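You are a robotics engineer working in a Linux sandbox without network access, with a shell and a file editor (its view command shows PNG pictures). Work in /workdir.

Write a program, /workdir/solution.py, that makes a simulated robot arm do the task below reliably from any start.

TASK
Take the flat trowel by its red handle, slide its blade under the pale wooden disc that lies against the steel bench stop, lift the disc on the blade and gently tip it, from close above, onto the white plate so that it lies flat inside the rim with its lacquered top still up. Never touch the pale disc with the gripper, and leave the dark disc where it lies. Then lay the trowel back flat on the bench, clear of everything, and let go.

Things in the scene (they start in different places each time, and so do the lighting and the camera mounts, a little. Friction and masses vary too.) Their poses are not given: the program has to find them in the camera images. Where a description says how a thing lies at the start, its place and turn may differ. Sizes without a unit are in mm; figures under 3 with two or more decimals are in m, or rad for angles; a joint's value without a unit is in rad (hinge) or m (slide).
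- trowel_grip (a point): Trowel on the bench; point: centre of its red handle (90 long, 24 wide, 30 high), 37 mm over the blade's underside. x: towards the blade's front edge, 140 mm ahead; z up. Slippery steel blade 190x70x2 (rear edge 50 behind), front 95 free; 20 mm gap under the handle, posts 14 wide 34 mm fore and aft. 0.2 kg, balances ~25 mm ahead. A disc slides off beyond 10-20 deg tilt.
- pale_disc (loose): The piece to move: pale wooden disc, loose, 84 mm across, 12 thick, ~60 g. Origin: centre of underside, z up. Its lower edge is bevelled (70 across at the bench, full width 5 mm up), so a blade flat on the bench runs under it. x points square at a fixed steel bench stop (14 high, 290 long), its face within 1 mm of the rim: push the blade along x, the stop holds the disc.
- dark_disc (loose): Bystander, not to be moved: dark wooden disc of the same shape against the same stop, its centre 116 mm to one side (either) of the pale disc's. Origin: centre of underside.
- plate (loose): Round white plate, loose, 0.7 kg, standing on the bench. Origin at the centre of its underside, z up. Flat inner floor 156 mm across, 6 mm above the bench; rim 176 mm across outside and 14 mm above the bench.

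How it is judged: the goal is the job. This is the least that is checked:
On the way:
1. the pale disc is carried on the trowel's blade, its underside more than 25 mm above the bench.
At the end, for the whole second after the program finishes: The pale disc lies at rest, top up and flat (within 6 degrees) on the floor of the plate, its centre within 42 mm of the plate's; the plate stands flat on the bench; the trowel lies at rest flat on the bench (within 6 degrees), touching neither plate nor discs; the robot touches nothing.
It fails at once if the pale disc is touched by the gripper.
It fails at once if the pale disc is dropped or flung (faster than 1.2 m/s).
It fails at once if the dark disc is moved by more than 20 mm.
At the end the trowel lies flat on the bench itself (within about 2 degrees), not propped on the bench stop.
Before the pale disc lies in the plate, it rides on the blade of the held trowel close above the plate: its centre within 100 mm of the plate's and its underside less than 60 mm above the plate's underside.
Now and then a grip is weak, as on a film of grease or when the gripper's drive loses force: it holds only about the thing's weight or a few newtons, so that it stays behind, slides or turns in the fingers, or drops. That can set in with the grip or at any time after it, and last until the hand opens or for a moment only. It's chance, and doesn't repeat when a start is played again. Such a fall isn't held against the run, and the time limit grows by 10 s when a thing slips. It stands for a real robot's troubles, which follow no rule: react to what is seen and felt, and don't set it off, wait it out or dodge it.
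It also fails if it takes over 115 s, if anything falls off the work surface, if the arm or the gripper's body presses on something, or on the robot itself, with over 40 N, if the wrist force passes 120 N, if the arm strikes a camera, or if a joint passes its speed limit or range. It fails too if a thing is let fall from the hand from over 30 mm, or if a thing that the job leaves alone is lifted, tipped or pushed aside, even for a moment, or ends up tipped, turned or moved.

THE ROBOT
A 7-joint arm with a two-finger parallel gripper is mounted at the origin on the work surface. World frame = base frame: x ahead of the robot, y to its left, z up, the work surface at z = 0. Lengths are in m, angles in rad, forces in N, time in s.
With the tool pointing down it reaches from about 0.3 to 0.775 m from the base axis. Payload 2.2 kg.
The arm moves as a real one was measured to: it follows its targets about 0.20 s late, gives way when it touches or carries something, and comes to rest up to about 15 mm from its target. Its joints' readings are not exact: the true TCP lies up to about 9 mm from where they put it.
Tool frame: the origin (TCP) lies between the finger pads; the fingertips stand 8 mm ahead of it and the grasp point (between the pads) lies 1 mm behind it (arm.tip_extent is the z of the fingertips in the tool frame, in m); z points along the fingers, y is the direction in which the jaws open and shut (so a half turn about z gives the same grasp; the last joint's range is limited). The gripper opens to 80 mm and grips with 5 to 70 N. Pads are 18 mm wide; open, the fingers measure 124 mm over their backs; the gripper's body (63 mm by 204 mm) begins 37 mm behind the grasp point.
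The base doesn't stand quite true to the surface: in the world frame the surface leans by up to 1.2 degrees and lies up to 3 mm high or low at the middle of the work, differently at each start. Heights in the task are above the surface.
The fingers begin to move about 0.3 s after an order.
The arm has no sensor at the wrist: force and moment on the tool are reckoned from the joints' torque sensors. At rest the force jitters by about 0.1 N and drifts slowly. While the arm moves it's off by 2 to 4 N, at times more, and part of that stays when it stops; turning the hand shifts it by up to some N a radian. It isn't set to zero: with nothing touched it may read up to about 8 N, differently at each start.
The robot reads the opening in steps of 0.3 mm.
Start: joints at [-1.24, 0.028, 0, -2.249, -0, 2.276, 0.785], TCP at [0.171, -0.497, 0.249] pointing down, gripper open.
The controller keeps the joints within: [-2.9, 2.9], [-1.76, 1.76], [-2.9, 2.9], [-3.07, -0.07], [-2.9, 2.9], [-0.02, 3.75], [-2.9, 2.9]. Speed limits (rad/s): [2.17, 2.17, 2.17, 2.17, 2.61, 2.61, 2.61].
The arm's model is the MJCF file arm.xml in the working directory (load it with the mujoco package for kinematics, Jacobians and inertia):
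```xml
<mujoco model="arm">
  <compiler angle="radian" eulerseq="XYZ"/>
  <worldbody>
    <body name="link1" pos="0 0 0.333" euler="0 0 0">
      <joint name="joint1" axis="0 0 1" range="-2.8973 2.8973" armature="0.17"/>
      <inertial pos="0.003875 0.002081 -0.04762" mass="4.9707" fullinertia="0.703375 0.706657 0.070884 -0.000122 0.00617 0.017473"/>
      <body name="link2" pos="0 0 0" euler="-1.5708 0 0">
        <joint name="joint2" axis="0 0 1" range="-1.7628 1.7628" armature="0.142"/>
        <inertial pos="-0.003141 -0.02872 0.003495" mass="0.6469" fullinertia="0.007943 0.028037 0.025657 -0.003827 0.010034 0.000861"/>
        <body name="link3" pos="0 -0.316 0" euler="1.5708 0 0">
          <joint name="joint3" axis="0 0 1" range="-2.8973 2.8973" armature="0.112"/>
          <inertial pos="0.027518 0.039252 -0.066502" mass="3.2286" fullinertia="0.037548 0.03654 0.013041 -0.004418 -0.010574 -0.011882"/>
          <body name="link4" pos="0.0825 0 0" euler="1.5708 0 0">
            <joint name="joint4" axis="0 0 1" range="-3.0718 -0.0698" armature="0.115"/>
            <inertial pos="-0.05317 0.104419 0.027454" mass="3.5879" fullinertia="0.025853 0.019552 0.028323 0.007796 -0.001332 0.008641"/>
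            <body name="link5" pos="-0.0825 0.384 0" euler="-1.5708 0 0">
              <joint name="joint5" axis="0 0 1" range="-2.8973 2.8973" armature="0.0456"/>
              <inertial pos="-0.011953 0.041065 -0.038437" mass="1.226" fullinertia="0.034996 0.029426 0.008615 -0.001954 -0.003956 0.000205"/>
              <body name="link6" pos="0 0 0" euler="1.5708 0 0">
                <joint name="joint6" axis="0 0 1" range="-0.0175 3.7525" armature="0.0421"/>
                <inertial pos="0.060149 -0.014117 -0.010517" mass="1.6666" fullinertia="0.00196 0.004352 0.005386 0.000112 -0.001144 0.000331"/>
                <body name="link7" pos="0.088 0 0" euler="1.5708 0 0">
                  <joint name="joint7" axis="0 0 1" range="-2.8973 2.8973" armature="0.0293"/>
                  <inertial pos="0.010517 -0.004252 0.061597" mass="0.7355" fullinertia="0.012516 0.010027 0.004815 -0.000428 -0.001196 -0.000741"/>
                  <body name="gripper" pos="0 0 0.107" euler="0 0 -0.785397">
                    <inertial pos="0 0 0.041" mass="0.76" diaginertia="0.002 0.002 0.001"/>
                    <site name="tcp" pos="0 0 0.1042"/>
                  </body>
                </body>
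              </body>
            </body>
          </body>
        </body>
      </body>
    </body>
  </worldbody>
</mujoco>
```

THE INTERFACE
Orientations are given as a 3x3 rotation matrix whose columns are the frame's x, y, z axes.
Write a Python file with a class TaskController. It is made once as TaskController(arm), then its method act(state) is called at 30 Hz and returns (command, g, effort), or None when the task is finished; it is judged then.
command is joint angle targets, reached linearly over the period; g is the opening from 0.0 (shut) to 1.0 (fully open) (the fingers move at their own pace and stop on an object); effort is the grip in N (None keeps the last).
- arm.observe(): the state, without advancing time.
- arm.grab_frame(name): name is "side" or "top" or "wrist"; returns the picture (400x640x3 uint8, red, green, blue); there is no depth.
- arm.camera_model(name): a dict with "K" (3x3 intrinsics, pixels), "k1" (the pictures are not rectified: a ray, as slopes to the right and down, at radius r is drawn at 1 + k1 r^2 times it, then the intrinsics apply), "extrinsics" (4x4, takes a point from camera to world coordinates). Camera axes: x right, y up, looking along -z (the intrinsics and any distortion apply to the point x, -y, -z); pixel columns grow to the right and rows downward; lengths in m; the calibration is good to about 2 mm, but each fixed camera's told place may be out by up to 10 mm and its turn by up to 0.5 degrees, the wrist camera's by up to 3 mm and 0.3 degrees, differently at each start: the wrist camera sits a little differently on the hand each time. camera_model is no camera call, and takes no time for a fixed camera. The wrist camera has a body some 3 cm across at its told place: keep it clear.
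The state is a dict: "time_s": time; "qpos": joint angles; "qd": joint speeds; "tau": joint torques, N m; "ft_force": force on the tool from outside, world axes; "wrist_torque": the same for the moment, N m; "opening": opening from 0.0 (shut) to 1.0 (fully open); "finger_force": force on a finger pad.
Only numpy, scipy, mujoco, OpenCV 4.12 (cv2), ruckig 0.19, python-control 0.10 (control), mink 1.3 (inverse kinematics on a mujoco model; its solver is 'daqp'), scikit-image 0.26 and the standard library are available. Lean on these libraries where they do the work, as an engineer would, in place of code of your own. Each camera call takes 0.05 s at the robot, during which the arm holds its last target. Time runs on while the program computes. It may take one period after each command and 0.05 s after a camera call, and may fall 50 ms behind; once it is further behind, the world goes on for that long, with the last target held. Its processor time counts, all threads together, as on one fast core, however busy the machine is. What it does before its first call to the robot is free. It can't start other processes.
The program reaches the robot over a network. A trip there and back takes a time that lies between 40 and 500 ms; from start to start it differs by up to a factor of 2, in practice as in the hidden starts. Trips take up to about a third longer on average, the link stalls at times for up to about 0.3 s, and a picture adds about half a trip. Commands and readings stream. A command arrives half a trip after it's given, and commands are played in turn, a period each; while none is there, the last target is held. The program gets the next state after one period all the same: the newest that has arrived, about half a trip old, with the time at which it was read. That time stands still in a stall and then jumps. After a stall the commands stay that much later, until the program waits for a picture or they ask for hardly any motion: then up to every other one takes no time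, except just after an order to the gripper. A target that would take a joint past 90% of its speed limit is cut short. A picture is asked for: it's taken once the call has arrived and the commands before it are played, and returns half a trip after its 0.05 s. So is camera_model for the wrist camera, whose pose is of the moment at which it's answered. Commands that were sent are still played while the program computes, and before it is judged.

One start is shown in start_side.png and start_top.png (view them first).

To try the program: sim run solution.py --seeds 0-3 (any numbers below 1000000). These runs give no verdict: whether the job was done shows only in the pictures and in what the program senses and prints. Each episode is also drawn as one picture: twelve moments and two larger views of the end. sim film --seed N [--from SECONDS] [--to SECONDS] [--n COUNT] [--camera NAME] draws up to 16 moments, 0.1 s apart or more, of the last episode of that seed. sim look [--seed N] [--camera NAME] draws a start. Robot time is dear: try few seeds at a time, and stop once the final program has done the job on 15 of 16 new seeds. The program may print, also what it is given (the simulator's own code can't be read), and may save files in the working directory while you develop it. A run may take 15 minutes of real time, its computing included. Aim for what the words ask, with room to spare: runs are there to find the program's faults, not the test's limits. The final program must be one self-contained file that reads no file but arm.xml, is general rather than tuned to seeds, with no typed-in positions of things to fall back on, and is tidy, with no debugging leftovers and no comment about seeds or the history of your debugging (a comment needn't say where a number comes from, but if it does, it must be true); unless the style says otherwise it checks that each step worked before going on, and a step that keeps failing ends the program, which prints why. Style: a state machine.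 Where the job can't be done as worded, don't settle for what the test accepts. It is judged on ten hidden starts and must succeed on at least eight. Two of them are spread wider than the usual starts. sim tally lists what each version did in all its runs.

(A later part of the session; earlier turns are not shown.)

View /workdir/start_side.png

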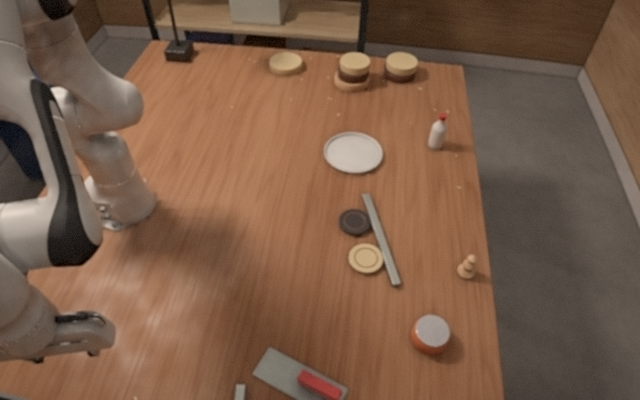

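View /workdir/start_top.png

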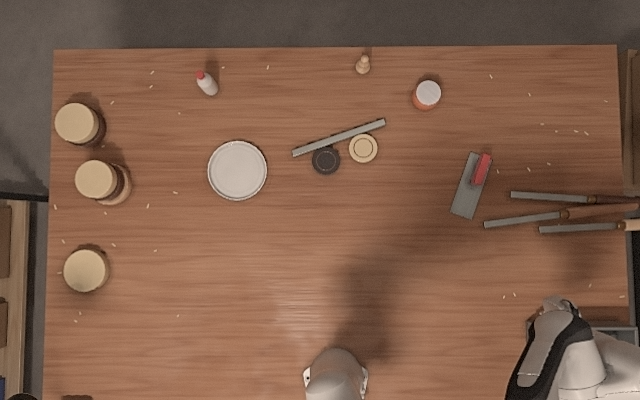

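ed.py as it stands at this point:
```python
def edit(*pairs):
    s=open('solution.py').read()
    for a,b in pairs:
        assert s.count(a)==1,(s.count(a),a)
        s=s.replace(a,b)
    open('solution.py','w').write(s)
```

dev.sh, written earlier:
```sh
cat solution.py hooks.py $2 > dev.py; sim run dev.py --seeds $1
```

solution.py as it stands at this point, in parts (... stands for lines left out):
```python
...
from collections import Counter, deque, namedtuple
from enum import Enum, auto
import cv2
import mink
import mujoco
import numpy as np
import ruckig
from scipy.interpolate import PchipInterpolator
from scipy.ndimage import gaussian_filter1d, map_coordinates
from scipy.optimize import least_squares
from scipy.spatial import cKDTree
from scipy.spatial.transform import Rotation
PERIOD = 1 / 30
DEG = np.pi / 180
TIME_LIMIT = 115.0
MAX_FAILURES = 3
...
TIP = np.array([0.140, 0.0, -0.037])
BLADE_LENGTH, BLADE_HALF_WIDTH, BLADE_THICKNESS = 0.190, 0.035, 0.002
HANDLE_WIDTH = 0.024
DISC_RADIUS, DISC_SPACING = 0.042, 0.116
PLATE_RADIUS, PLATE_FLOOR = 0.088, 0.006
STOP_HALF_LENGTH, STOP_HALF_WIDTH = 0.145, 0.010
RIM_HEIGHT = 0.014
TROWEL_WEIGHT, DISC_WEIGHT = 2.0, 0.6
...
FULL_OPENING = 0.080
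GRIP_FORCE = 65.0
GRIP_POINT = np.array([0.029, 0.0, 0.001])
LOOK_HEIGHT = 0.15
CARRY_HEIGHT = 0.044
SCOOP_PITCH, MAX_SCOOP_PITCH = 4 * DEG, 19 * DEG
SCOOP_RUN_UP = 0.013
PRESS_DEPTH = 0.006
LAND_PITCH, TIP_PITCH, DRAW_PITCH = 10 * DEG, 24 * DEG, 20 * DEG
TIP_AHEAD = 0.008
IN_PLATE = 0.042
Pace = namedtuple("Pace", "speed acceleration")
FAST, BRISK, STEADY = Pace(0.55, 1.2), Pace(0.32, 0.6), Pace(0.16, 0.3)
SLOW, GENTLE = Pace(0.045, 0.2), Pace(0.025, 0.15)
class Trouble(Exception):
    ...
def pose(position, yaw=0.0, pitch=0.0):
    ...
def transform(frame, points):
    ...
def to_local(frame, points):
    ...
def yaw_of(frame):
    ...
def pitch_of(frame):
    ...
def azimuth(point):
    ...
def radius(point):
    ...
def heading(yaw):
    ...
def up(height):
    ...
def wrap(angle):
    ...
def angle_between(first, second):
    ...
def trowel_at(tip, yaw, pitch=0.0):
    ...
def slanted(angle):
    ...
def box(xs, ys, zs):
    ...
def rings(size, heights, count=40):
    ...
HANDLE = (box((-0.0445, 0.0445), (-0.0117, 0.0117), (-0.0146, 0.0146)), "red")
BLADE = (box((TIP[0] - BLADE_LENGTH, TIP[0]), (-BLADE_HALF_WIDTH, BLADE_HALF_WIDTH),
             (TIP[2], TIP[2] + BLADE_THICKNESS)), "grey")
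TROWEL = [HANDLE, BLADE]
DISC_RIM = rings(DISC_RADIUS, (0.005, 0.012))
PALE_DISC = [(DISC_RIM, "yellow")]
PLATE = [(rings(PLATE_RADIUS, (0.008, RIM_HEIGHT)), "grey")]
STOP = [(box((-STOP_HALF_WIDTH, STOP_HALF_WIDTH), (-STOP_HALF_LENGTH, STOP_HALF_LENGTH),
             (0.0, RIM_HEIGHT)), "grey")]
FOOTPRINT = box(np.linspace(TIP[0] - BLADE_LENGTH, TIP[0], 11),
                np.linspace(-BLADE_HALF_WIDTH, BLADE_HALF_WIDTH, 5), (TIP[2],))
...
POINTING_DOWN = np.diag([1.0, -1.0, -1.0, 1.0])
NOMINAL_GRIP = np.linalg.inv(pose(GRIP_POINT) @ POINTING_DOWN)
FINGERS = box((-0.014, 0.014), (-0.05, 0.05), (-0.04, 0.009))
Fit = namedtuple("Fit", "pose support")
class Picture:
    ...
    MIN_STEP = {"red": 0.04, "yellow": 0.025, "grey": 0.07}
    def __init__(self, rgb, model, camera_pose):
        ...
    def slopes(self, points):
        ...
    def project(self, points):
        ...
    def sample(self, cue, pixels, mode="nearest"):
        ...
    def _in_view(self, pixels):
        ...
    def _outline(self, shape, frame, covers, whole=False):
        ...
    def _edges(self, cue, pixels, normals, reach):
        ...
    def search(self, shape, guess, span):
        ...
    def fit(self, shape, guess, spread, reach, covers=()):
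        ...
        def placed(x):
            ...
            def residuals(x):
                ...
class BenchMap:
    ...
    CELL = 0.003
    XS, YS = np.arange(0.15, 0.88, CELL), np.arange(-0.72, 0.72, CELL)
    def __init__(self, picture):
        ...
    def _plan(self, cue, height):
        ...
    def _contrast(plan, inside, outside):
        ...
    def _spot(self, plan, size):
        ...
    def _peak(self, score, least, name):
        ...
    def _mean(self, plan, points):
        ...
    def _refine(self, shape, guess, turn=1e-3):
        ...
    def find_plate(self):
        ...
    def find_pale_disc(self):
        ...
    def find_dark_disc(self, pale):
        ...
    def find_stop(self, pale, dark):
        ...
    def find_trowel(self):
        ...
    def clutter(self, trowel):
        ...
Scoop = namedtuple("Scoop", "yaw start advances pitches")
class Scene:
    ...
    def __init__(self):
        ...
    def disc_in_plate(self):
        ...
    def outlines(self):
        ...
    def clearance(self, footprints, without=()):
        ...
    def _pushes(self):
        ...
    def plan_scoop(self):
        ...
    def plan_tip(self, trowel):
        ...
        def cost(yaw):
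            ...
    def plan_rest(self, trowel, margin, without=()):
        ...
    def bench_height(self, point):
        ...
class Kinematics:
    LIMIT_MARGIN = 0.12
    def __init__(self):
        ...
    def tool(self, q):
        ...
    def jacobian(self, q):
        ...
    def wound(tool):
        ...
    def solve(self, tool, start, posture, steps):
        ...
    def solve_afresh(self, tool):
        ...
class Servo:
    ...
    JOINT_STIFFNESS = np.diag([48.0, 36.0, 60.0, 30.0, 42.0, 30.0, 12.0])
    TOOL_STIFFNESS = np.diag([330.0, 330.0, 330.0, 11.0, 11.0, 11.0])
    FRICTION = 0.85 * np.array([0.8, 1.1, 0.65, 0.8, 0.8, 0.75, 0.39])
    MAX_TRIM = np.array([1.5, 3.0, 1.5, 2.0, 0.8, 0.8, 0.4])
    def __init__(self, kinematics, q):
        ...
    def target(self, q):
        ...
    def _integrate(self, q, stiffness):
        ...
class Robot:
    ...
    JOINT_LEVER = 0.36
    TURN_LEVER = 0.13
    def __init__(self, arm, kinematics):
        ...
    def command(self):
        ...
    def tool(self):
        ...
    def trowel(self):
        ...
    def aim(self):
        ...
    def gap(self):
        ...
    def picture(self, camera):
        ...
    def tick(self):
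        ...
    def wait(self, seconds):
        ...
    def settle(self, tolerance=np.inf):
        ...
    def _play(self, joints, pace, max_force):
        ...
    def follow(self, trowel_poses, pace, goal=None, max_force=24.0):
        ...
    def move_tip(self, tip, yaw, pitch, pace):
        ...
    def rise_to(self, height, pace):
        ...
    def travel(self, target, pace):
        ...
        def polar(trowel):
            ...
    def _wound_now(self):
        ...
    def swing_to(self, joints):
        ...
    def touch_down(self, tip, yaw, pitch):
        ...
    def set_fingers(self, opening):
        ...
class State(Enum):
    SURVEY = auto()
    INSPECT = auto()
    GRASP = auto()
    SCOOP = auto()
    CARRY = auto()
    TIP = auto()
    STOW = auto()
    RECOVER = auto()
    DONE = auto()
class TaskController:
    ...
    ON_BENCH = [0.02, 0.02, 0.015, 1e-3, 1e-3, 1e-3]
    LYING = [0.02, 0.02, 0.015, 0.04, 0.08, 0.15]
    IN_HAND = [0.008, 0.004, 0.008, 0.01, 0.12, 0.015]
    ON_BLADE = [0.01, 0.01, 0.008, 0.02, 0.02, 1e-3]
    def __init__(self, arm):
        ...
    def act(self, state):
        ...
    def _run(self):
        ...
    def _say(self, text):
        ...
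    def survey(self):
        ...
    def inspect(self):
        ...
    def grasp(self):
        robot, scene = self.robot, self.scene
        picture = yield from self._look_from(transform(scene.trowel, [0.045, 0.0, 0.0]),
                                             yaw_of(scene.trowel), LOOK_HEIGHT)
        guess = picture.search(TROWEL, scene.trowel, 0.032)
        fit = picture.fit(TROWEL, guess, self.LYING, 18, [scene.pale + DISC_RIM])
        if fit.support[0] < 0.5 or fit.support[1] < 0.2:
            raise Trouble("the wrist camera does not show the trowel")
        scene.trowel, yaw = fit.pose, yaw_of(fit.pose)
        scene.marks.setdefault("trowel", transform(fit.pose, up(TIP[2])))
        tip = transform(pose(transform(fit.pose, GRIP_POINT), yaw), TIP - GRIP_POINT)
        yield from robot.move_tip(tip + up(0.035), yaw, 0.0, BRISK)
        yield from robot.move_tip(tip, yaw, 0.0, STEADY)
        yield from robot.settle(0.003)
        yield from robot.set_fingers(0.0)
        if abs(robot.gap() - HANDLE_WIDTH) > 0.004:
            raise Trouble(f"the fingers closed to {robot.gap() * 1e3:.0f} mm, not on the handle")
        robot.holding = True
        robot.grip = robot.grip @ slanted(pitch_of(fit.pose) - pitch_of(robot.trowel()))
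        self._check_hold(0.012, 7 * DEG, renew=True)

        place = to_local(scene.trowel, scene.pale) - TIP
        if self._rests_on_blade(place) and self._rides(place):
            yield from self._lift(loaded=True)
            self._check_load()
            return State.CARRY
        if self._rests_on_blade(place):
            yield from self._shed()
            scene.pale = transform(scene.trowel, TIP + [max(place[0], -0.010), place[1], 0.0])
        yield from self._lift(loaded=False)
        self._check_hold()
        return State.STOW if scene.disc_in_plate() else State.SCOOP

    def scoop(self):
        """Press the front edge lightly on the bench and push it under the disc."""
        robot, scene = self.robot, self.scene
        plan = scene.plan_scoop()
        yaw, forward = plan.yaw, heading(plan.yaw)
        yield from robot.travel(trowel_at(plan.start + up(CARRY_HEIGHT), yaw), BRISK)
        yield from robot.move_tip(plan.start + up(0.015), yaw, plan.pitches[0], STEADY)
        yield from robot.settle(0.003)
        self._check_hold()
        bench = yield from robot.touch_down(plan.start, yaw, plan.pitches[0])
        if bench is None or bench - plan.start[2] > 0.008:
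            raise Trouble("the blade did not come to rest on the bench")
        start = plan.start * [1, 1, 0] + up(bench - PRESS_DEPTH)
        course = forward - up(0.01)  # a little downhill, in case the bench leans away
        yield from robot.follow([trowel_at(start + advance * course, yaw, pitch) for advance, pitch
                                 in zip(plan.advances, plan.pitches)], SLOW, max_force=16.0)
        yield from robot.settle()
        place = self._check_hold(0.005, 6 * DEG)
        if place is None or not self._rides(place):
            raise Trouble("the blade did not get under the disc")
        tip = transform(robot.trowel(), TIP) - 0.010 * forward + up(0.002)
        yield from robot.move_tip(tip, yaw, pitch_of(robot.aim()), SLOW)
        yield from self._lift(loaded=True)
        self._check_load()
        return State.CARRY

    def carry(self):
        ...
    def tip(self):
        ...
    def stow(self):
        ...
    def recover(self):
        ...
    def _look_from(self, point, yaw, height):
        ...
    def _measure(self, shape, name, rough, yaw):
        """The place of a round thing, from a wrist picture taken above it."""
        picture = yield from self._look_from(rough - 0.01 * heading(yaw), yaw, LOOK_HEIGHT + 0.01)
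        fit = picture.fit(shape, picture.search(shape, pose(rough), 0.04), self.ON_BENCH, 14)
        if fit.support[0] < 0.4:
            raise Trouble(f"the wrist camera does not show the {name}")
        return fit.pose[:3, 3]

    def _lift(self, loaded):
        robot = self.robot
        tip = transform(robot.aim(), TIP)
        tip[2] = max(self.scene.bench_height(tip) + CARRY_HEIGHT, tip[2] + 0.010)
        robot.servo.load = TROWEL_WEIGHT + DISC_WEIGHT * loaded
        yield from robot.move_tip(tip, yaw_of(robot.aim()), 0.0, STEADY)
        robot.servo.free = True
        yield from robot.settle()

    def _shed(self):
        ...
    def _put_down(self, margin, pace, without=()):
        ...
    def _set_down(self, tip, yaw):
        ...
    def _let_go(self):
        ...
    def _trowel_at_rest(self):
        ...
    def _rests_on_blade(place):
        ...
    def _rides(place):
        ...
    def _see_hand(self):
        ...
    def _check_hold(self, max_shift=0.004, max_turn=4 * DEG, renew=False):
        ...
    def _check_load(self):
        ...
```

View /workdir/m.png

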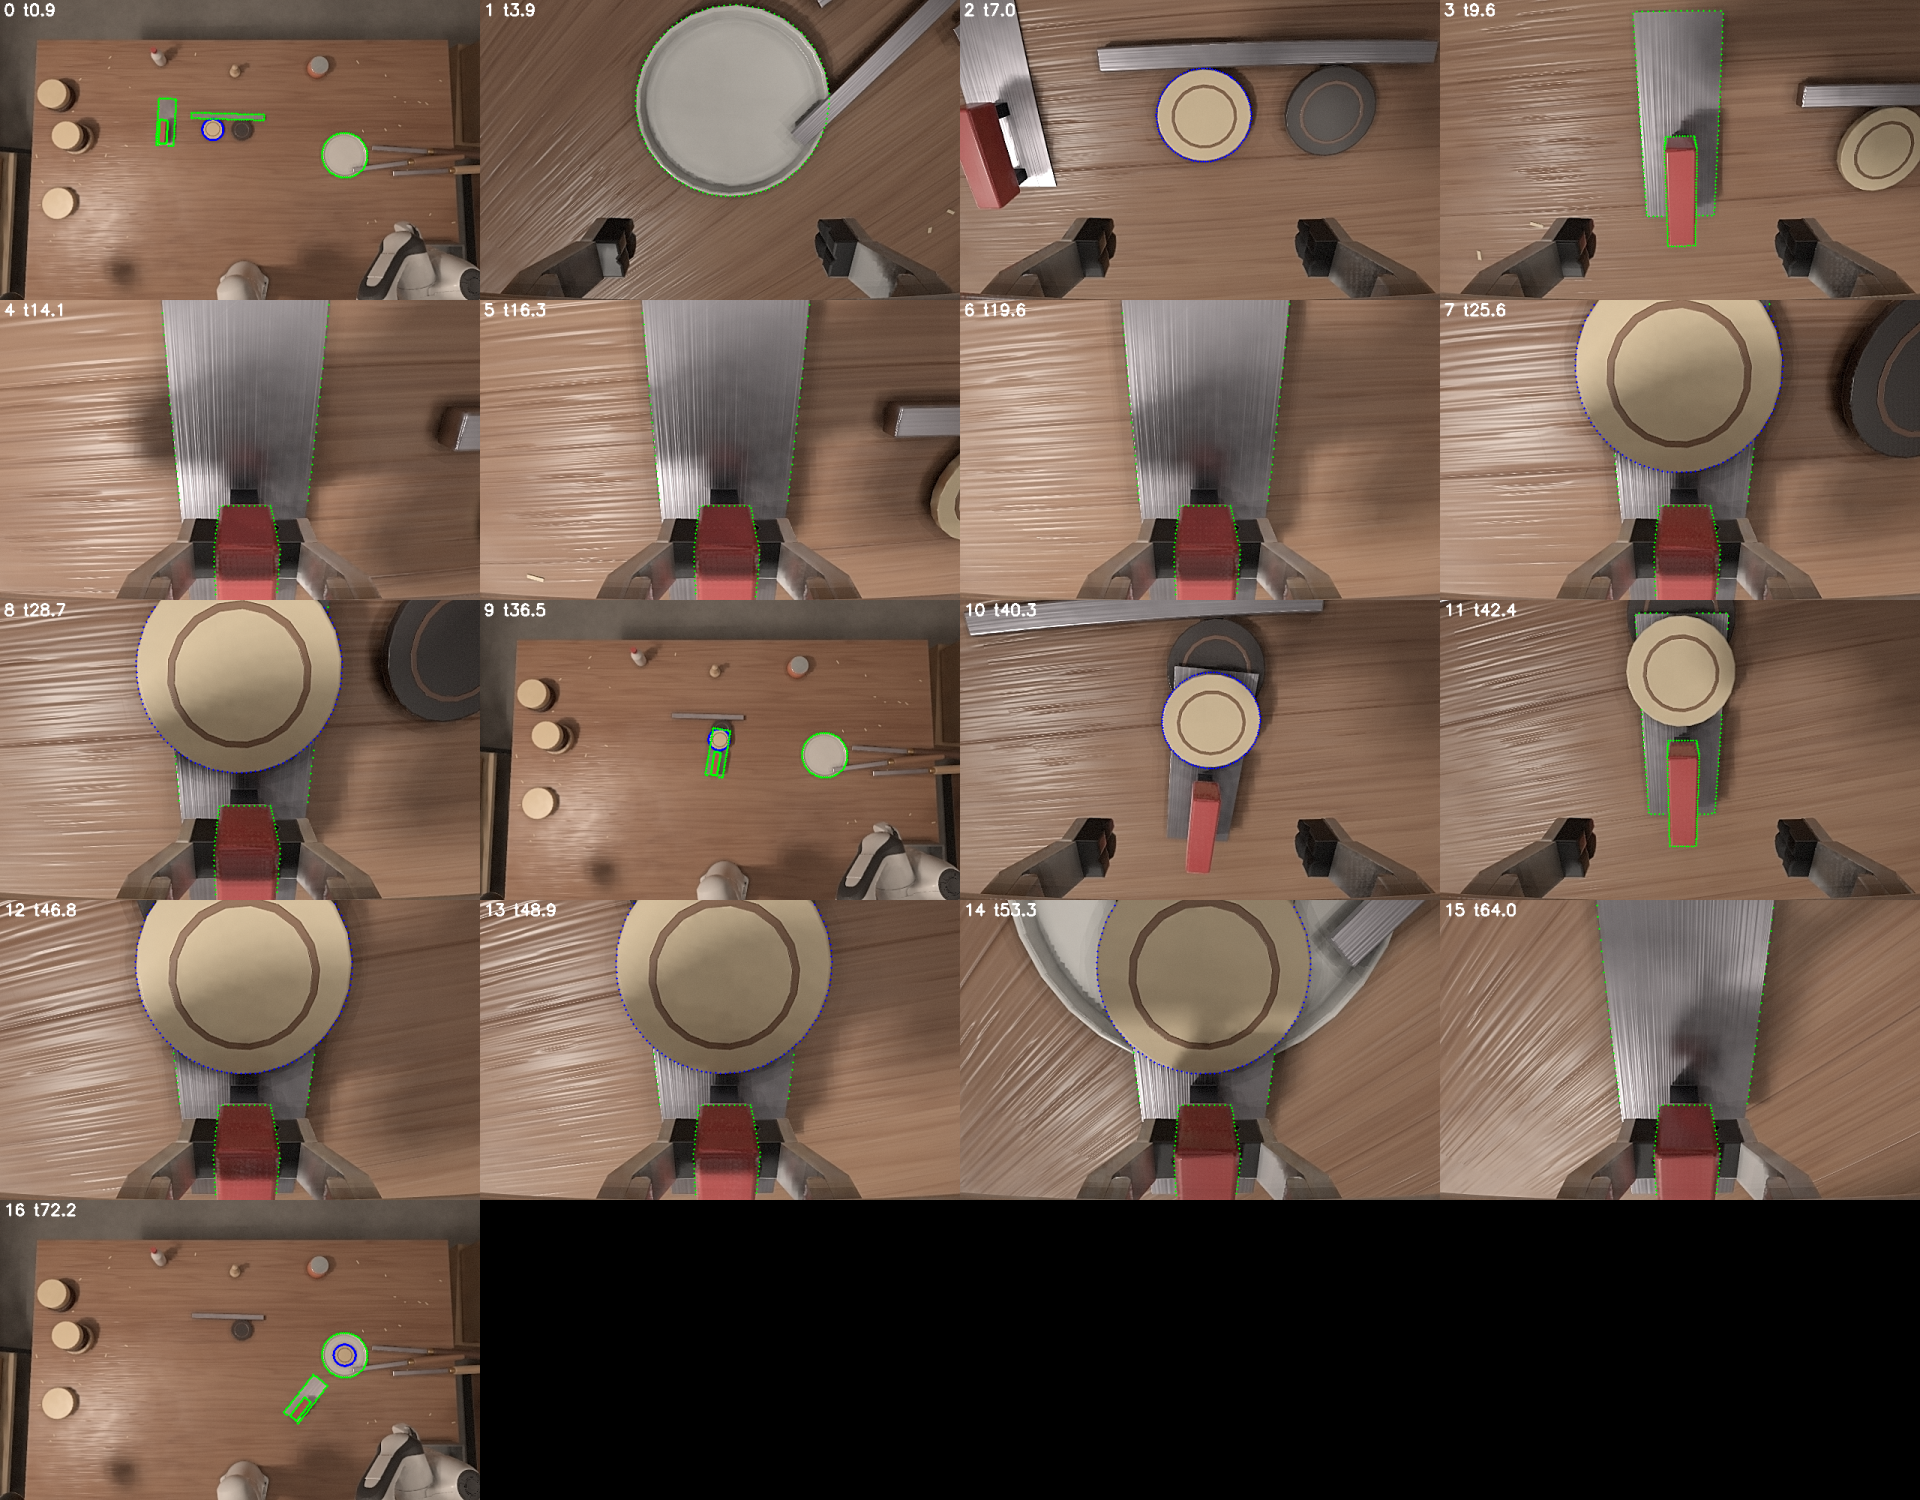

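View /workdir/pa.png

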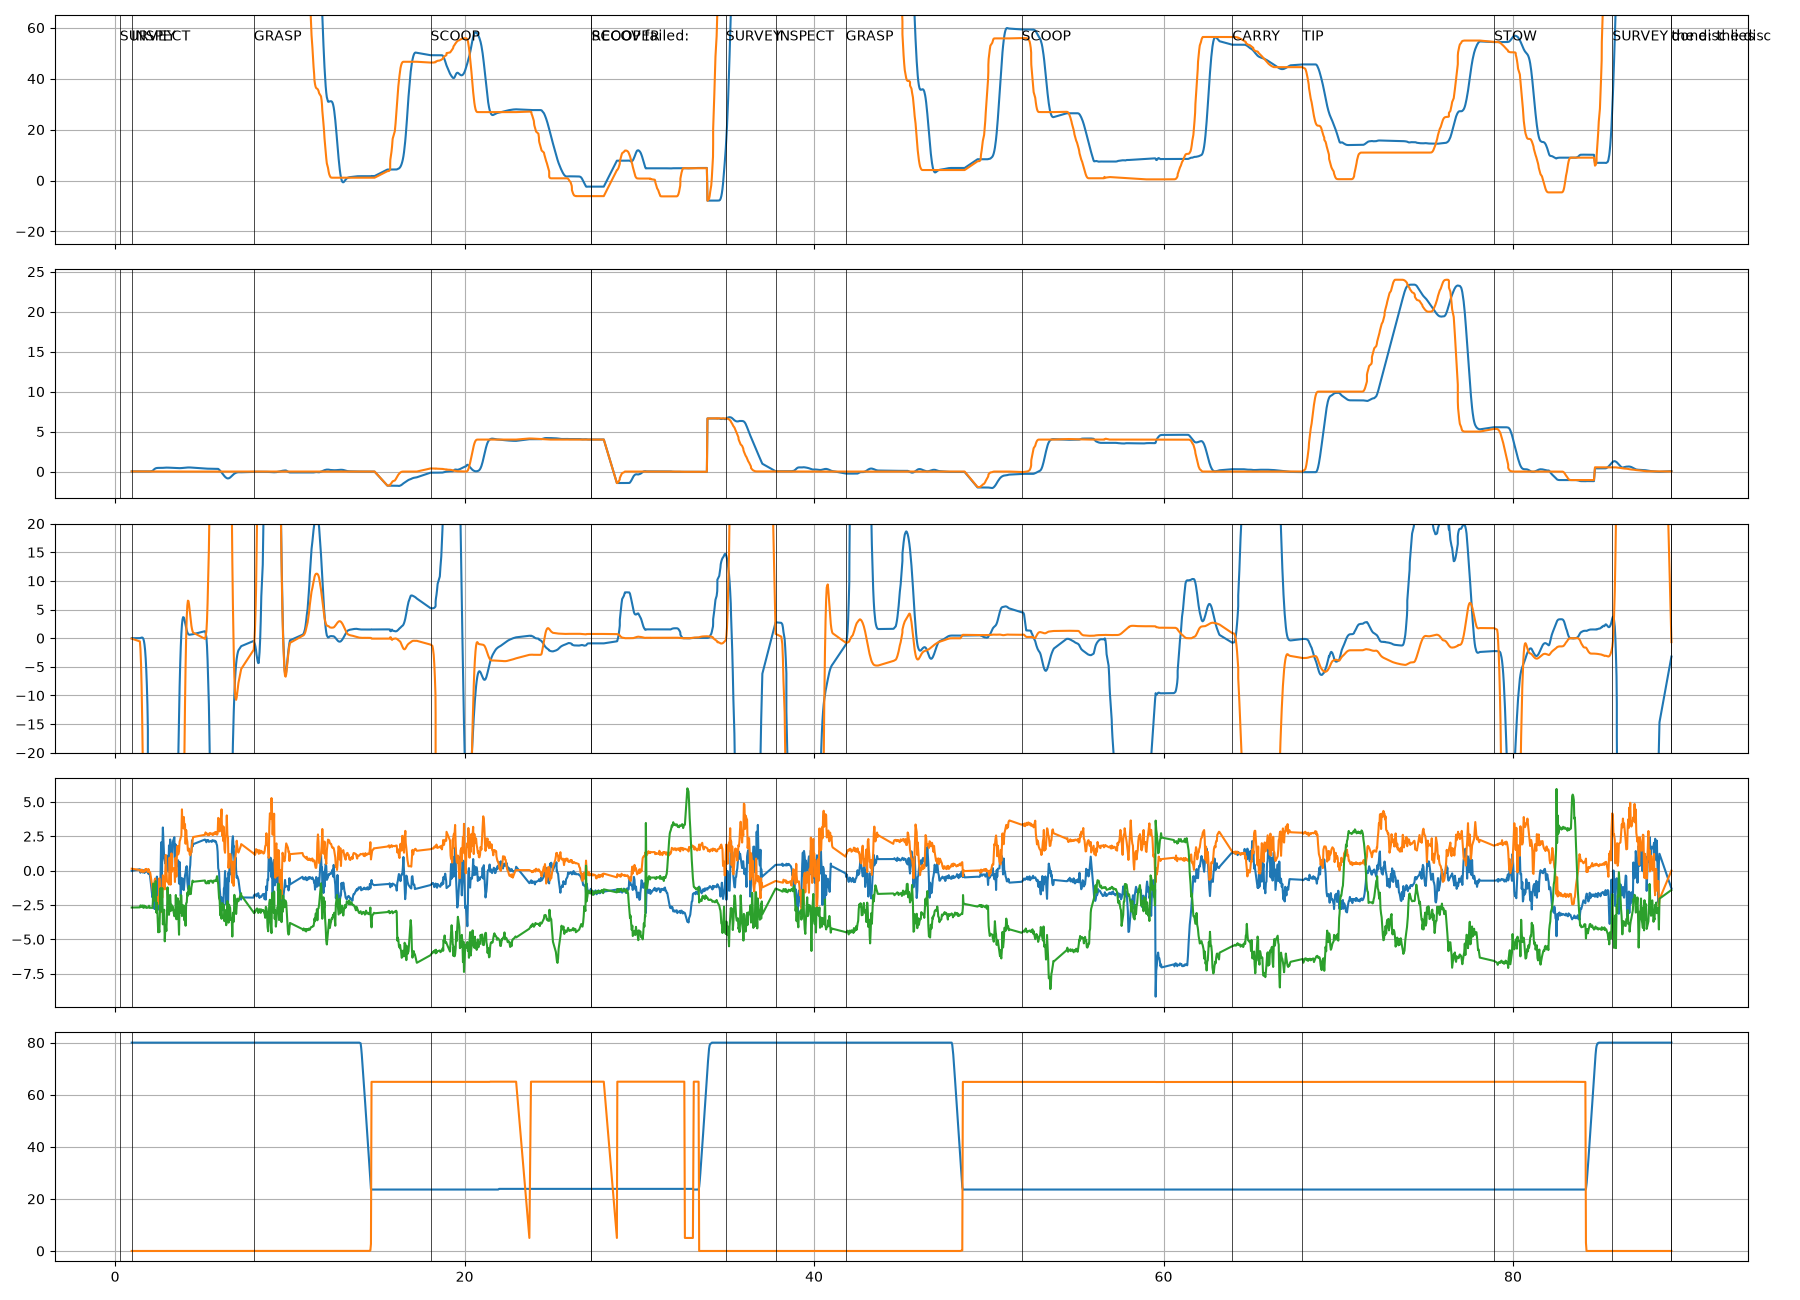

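```bash
cd /workdir; python - <<'E'
from ed import edit
edit(('''        yield from self._lift(loaded=True)
        self._check_load()
        return State.CARRY

    def carry''','''        yield from self._lift(loaded=True, back=2 * DISC_RADIUS)
        self._check_load()
        return State.CARRY

    def carry'''),
('''    def _lift(self, loaded):
        robot = self.robot
        tip = transform(robot.aim(), TIP)
''','''    def _lift(self, loaded, back=0.0):
        """Raise the blade level to carrying height, drawing it back by `back` on the way."""
        robot = self.robot
        tip = transform(robot.aim(), TIP) - back * heading(yaw_of(robot.aim()))
'''))
E
cat > inj2.py <<'E'


_B2=TaskController
class TaskController(_B2):
    done=False
    def carry(s):
        if not s.done:
            s.done=True; r=s.robot; sc=s.scene; tip=transform(r.aim(),TIP); print('INJECT spill')
            tip=tip+SHARE*(sc.plate-tip); yaw=yaw_of(r.aim()); tip[2]=sc.bench_height(tip)+.008
            yield from r.move_tip(tip+up(.03),yaw,0,STEADY); yield from r.move_tip(tip,yaw,.45,STEADY); yield from r.move_tip(tip-.05*heading(yaw),yaw,.45,STEADY); yield from r.move_tip(tip-.05*heading(yaw)+up(.04),yaw,0,STEADY)
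        return (yield from super().carry())
E
(cat inj2.py; echo SHARE=.4) > inj1.py; sh dev.sh 13 inj1.py; python show.py | grep -v "in hand"; cp m.png ma.png; cp p.png pa.png
(cat inj.py; echo "MODE,WHEN,AFTER='drop','TIP',105") > inj1.py; sh dev.sh 4 inj1.py; python show.py | grep -v "in hand"
```

```text
seed 13: stopped at 125.01 s: out of time (125.01 s, 3.14 s of it while the program computed)
  peaks (forces smoothed over 0.04 s; joint_speed as a share of its limit): {'wrist_N': 9.44, 'joint_speed': 0.54}
  printed:
       0.2 s  SURVEY
       0.9 s  INSPECT
       8.1 s  GRASP
      17.6 s  SCOOP
      30.9 s  CARRY
    INJECT spill
      39.1 s  CARRY failed: the disc is not on the blade
      39.1 s  RECOVER
      48.5 s  SURVEY
      51.7 s  INSPECT
      55.6 s  GRASP
      65.6 s  GRASP failed: the trowel slipped by 4 mm and 12 degrees
      65.6 s  RECOVER
      72.4 s  SURVEY
      75.6 s  INSPECT
      79.5 s  GRASP
      89.5 s  SCOOP
      89.5 s  SCOOP failed: there is no clear way to slide the blade under the disc
      89.5 s  RECOVER
      96.4 s  SURVEY
      99.4 s  INSPECT
     103.3 s  GRASP
    d/run_9226336916.pkl lag 0.56
     113.3 s  SCOOP
     113.3 s  SCOOP failed: there is no clear way to slide the blade under the disc
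     113.3 s  RECOVER
     120.4 s  SURVEY
     123.8 s  INSPECT
seed 13 drawn, picture: /workdir/pics/film_9_13.png
1 run
1 t5.3 grey [581.3 341.7   8.7] [-0. -0.  0.] [1.0]
2 t8.1 disc [597.5 -28.5  12.3] [ 0. -0.  0.] [0.99]
3 t10.8 trowel [ 394.9 -287.5   43.3] [-42.4  -1.   -1. ] [0.98, 1.0]
12 t55.6 disc [614.1 108.5  24.5] [ 0. -0.  0.] [0.99]
13 t58.1 trowel [370.4 210.2  44.6] [30.1 -1.4 -0.2] [0.96, 1.0]
18 t79.5 disc [614.  108.4  24.5] [-0. -0.  0.] [0.99]
19 t82.1 trowel [367.3 212.2  44.6] [30.2 -1.3 -0.2] [0.97, 1.0]
24 t103.3 disc [614.2 108.   24.4] [ 0. -0.  0.] [1.0]
25 t105.8 trowel [362.8 205.7  44.5] [30.3 -1.3 -0.1] [0.95, 1.0]
seed 4: ran (79.18 s, 1.42 s of it while the program computed)
  peaks (forces smoothed over 0.04 s; joint_speed as a share of its limit): {'wrist_N': 7.62, 'joint_speed': 0.57}
  printed:
       0.2 s  SURVEY
       0.6 s  INSPECT
       7.3 s  GRASP
      16.8 s  SCOOP
      29.2 s  CARRY
      33.1 s  TIP
    INJECT drop 36.5667
      37.3 s  TIP failed: the grip has lost its force
      37.3 s  RECOVER
      37.7 s  RECOVER failed: the handle has left the fingers
      37.7 s  RECOVER
      41.0 s  SURVEY
      44.1 s  INSPECT
      48.1 s  GRASP
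      55.9 s  CARRY
      57.9 s  TIP
      68.3 s  STOW
      74.4 s  SURVEY
      77.3 s  the disc lies 10 mm from the plate's centre
      77.3 s  done: the disc lies in the plate and the trowel on the bench
    d/run_9226394085.pkl lag 0.47
seed 4 drawn, picture: /workdir/pics/film_10_4.png
1 run
1 t4.9 grey [619.3 211.6   5.2] [-0. -0. -0.] [1.0]
2 t7.3 disc [ 677.4 -124.8   11.2] [ 0. -0. -0.] [1.0]
3 t9.9 trowel [ 549.  -314.7   44.3] [-95.9  -1.8   0.3] [0.95, 1.0]
11 t48.1 disc [581.3 206.5  26.9] [-0. -0. -0.] [0.87]
12 t49.9 trowel [483.8 214.8  47.9] [-2.  -9.5 -0.5] [0.99, 0.62]
```

View /workdir/ma.png

View /workdir/pa.png

```bash
cd /workdir; python show.py d/run_9226336916.pkl | grep "in hand"
```

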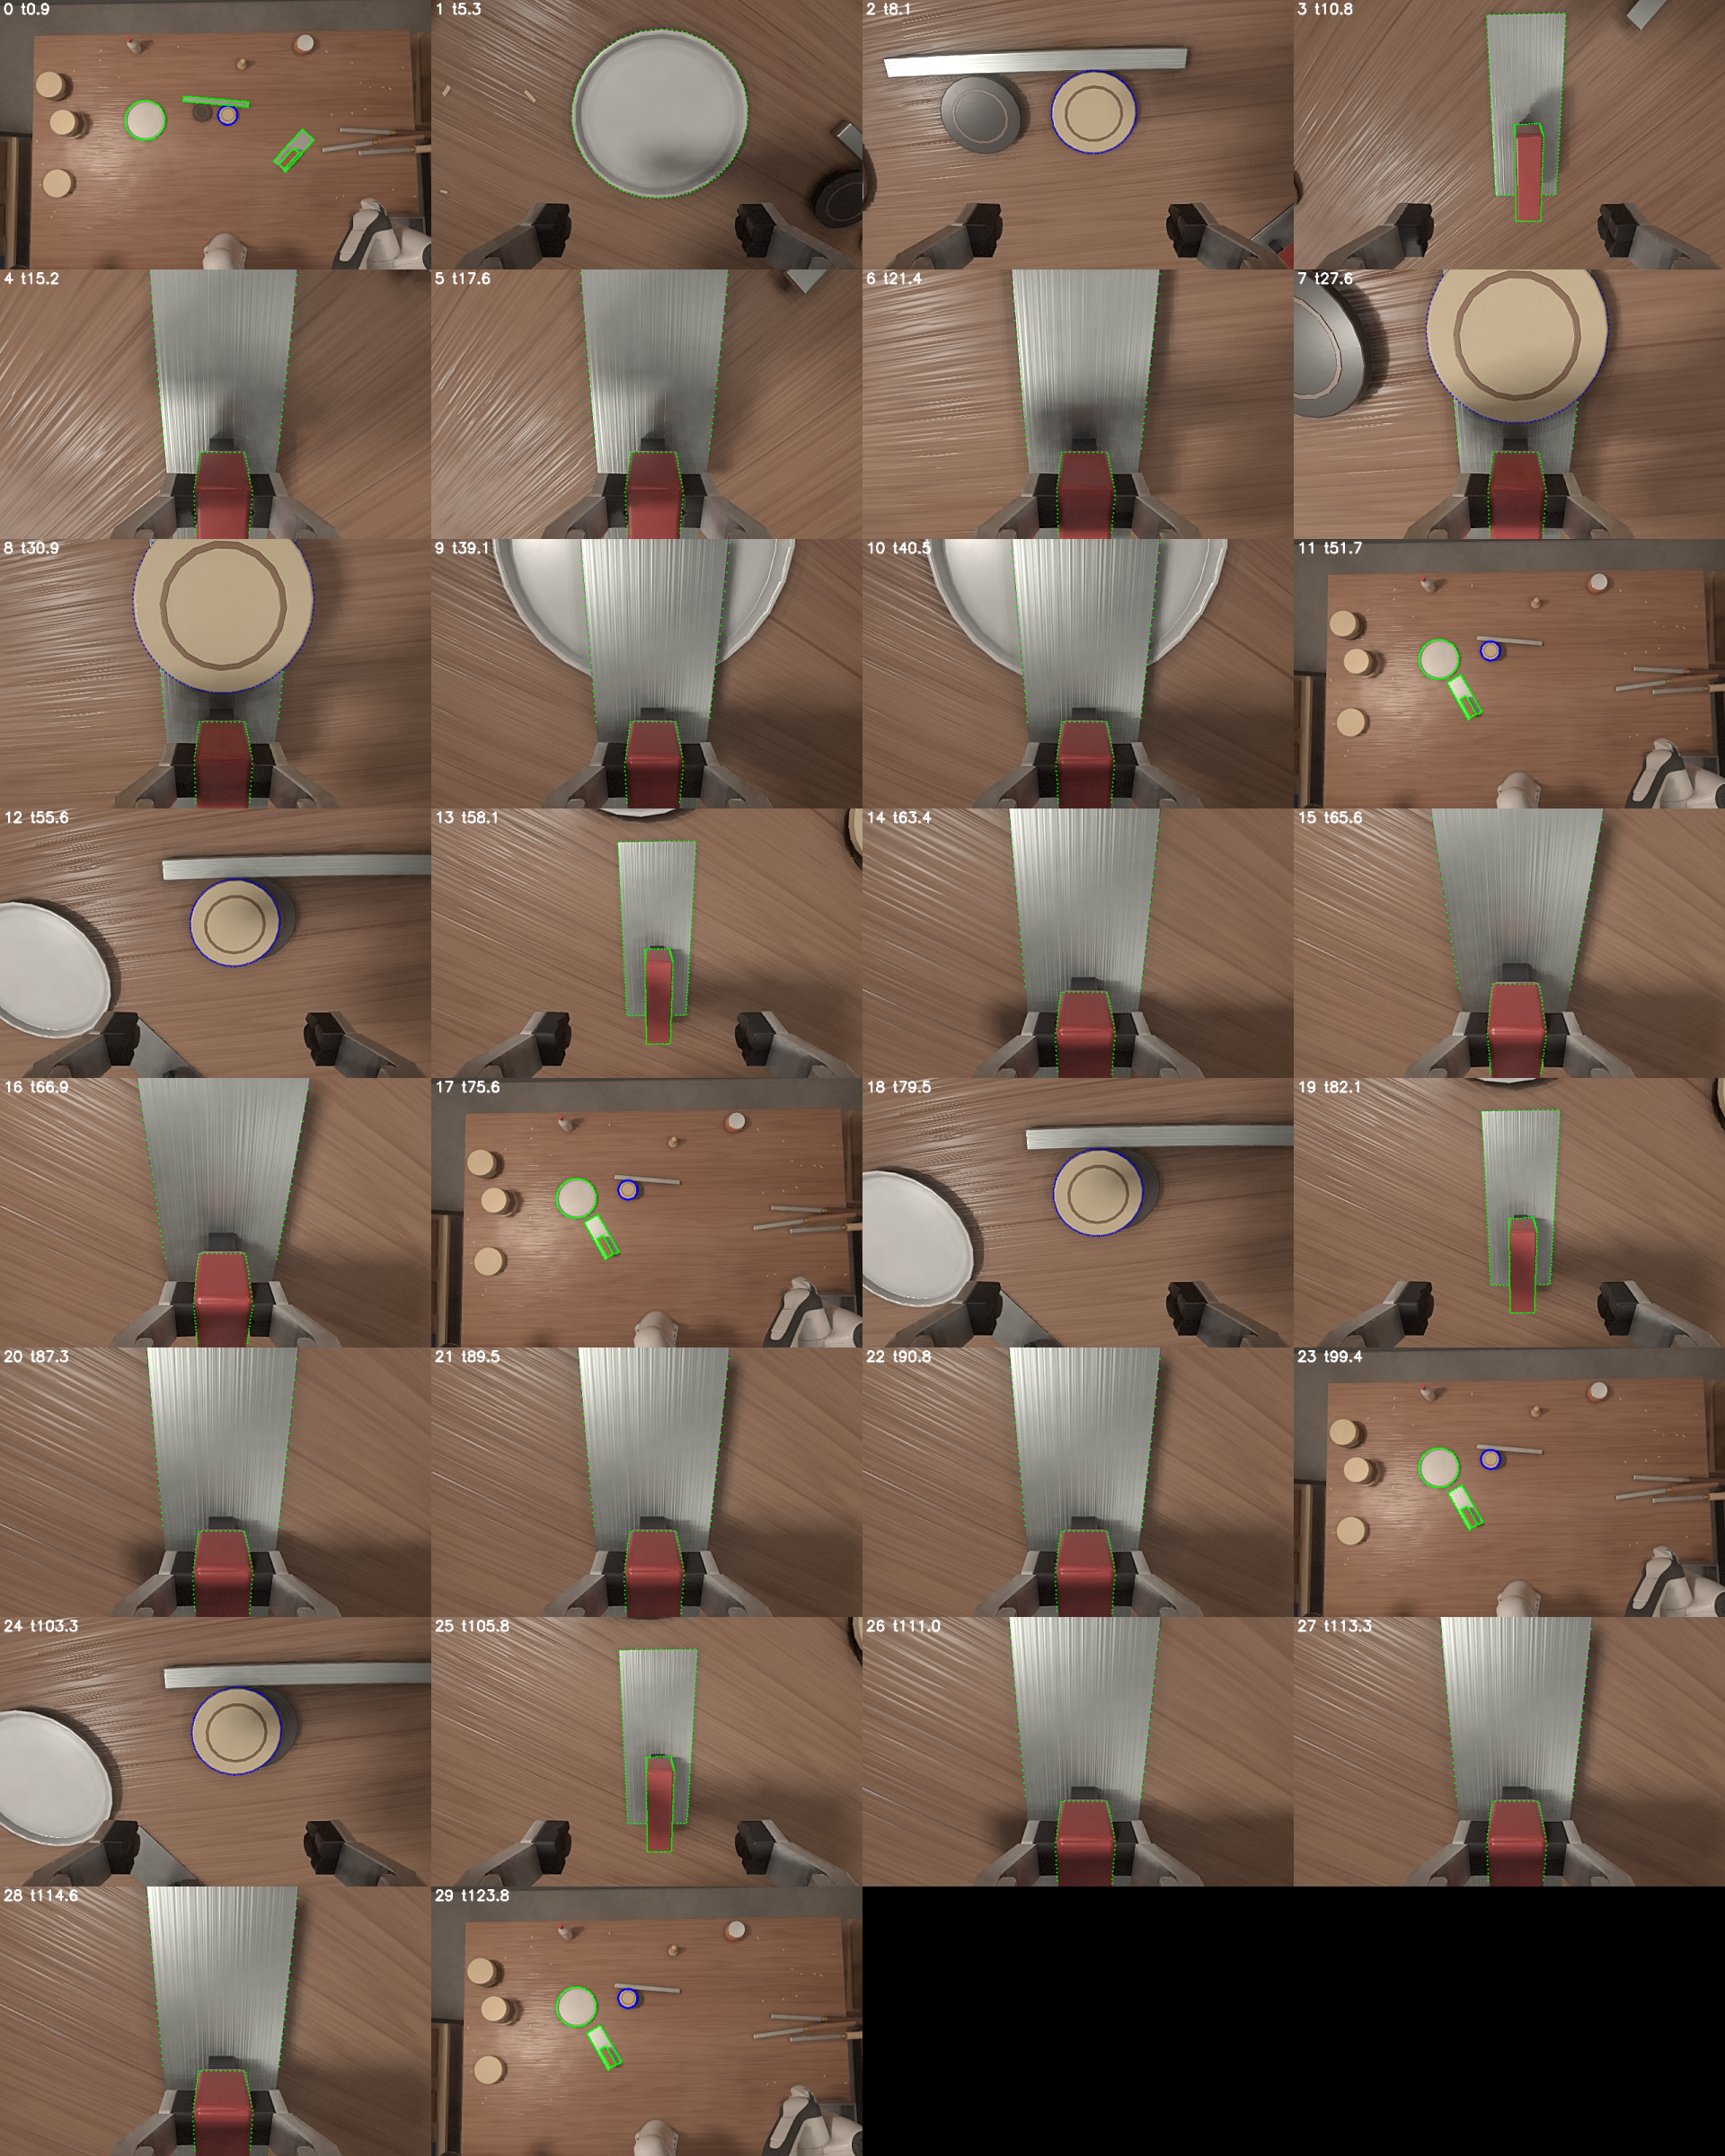

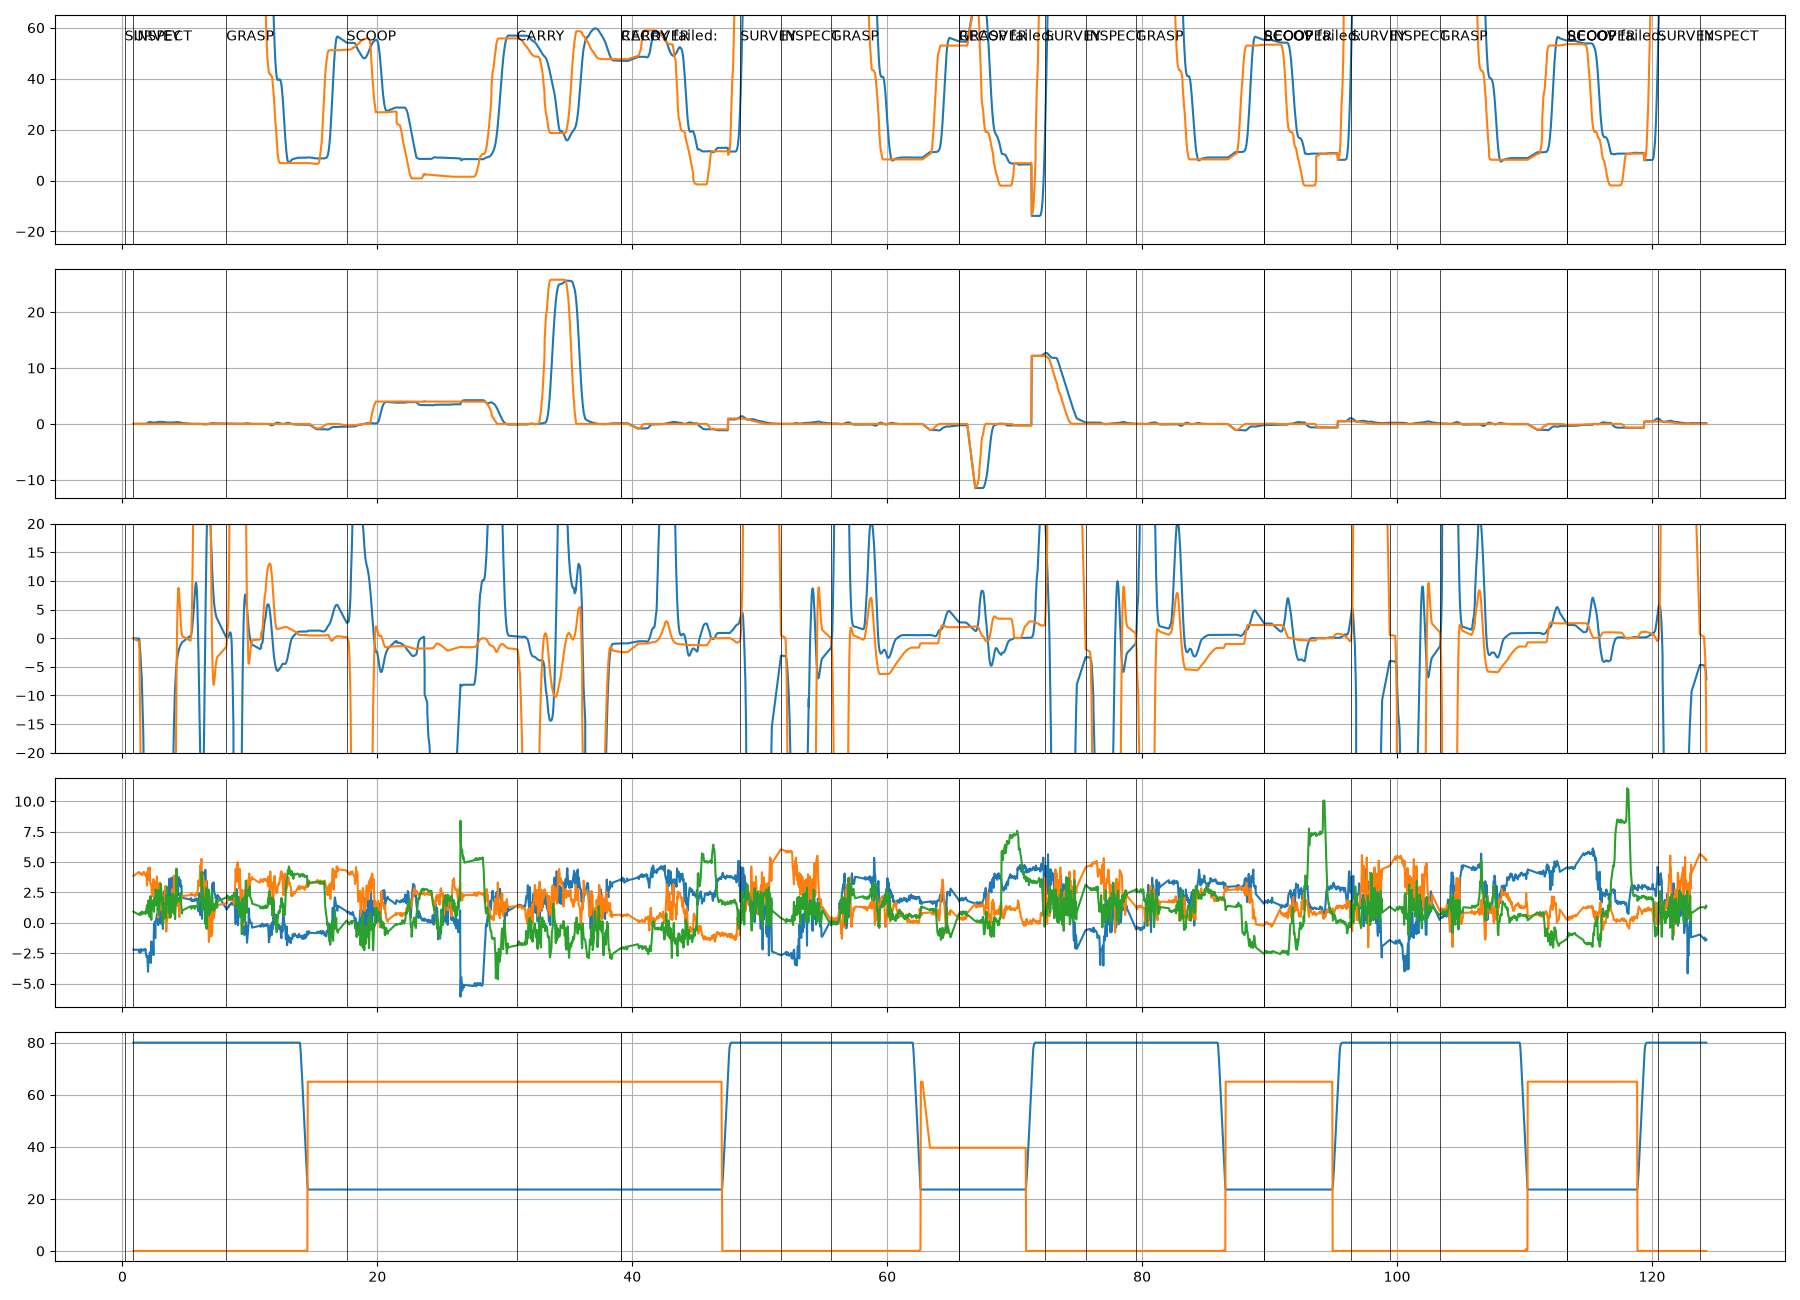

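```text
4 t15.2 trowel in hand [-4.9 -2.2 -2.3] [-0.5 -0.8 -0.1] [0.95, 1.0]
5 t17.6 trowel in hand [-5.2 -2.2 -2.8] [-0.6 -1.1 -0.1] [0.96, 1.0]
6 t21.4 trowel in hand [-4.9 -2.3 -2.5] [-0.6 -1.1 -0. ] [0.93, 1.0]
7 t27.6 disc in hand [ 95.   -2.9 -34.9] [-0.5 -1.2 -0. ] [1.0]
7 t27.6 trowel in hand [-5.1 -2.3 -3.1] [-0.6 -2.  -0.1] [0.91, 1.0]
8 t30.9 disc in hand [ 94.5  -2.8 -35.4] [-0.5 -0.9 -0. ] [1.0]
8 t30.9 trowel in hand [-4.6 -2.4 -1.6] [-0.5  0.1  0.1] [0.95, 1.0]
9 t39.1 trowel in hand [-5.2 -2.2 -3.2] [-0.7 -2.  -0.1] [0.85, 0.35]
10 t40.5 trowel in hand [-5.3 -2.3 -3.3] [-0.7 -1.9  0.1] [0.87, 0.35]
14 t63.4 trowel in hand [-4.1 -2.1 -0.4] [-0.2 -1.1  0. ] [0.87, 1.0]
15 t65.6 trowel in hand [-1.2 -2.3 -9.9] [ -0.4 -12.6  -0. ] [0.9, 1.0]
16 t66.9 trowel in hand [-1.2 -2.3 -9.6] [ -0.4 -12.4  -0. ] [0.9, 1.0]
20 t87.3 trowel in hand [-4.1 -2.1 -0.5] [-0.3 -1.1 -0. ] [0.85, 1.0]
21 t89.5 trowel in hand [-3.8 -2.1  0. ] [-0.4 -1.   0. ] [0.87, 1.0]
22 t90.8 trowel in hand [-3.9 -2.1 -0.1] [-0.5 -1.1  0. ] [0.87, 1.0]
26 t111.0 trowel in hand [-4.3 -2.1 -0.2] [-0.3 -1.  -0. ] [0.79, 1.0]
27 t113.3 trowel in hand [-4.1 -2.1  0. ] [-0.4 -1.1  0. ] [0.85, 1.0]
28 t114.6 trowel in hand [-4.1 -2.2  0. ] [-0.4 -1.1  0.1] [0.83, 1.0]
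```

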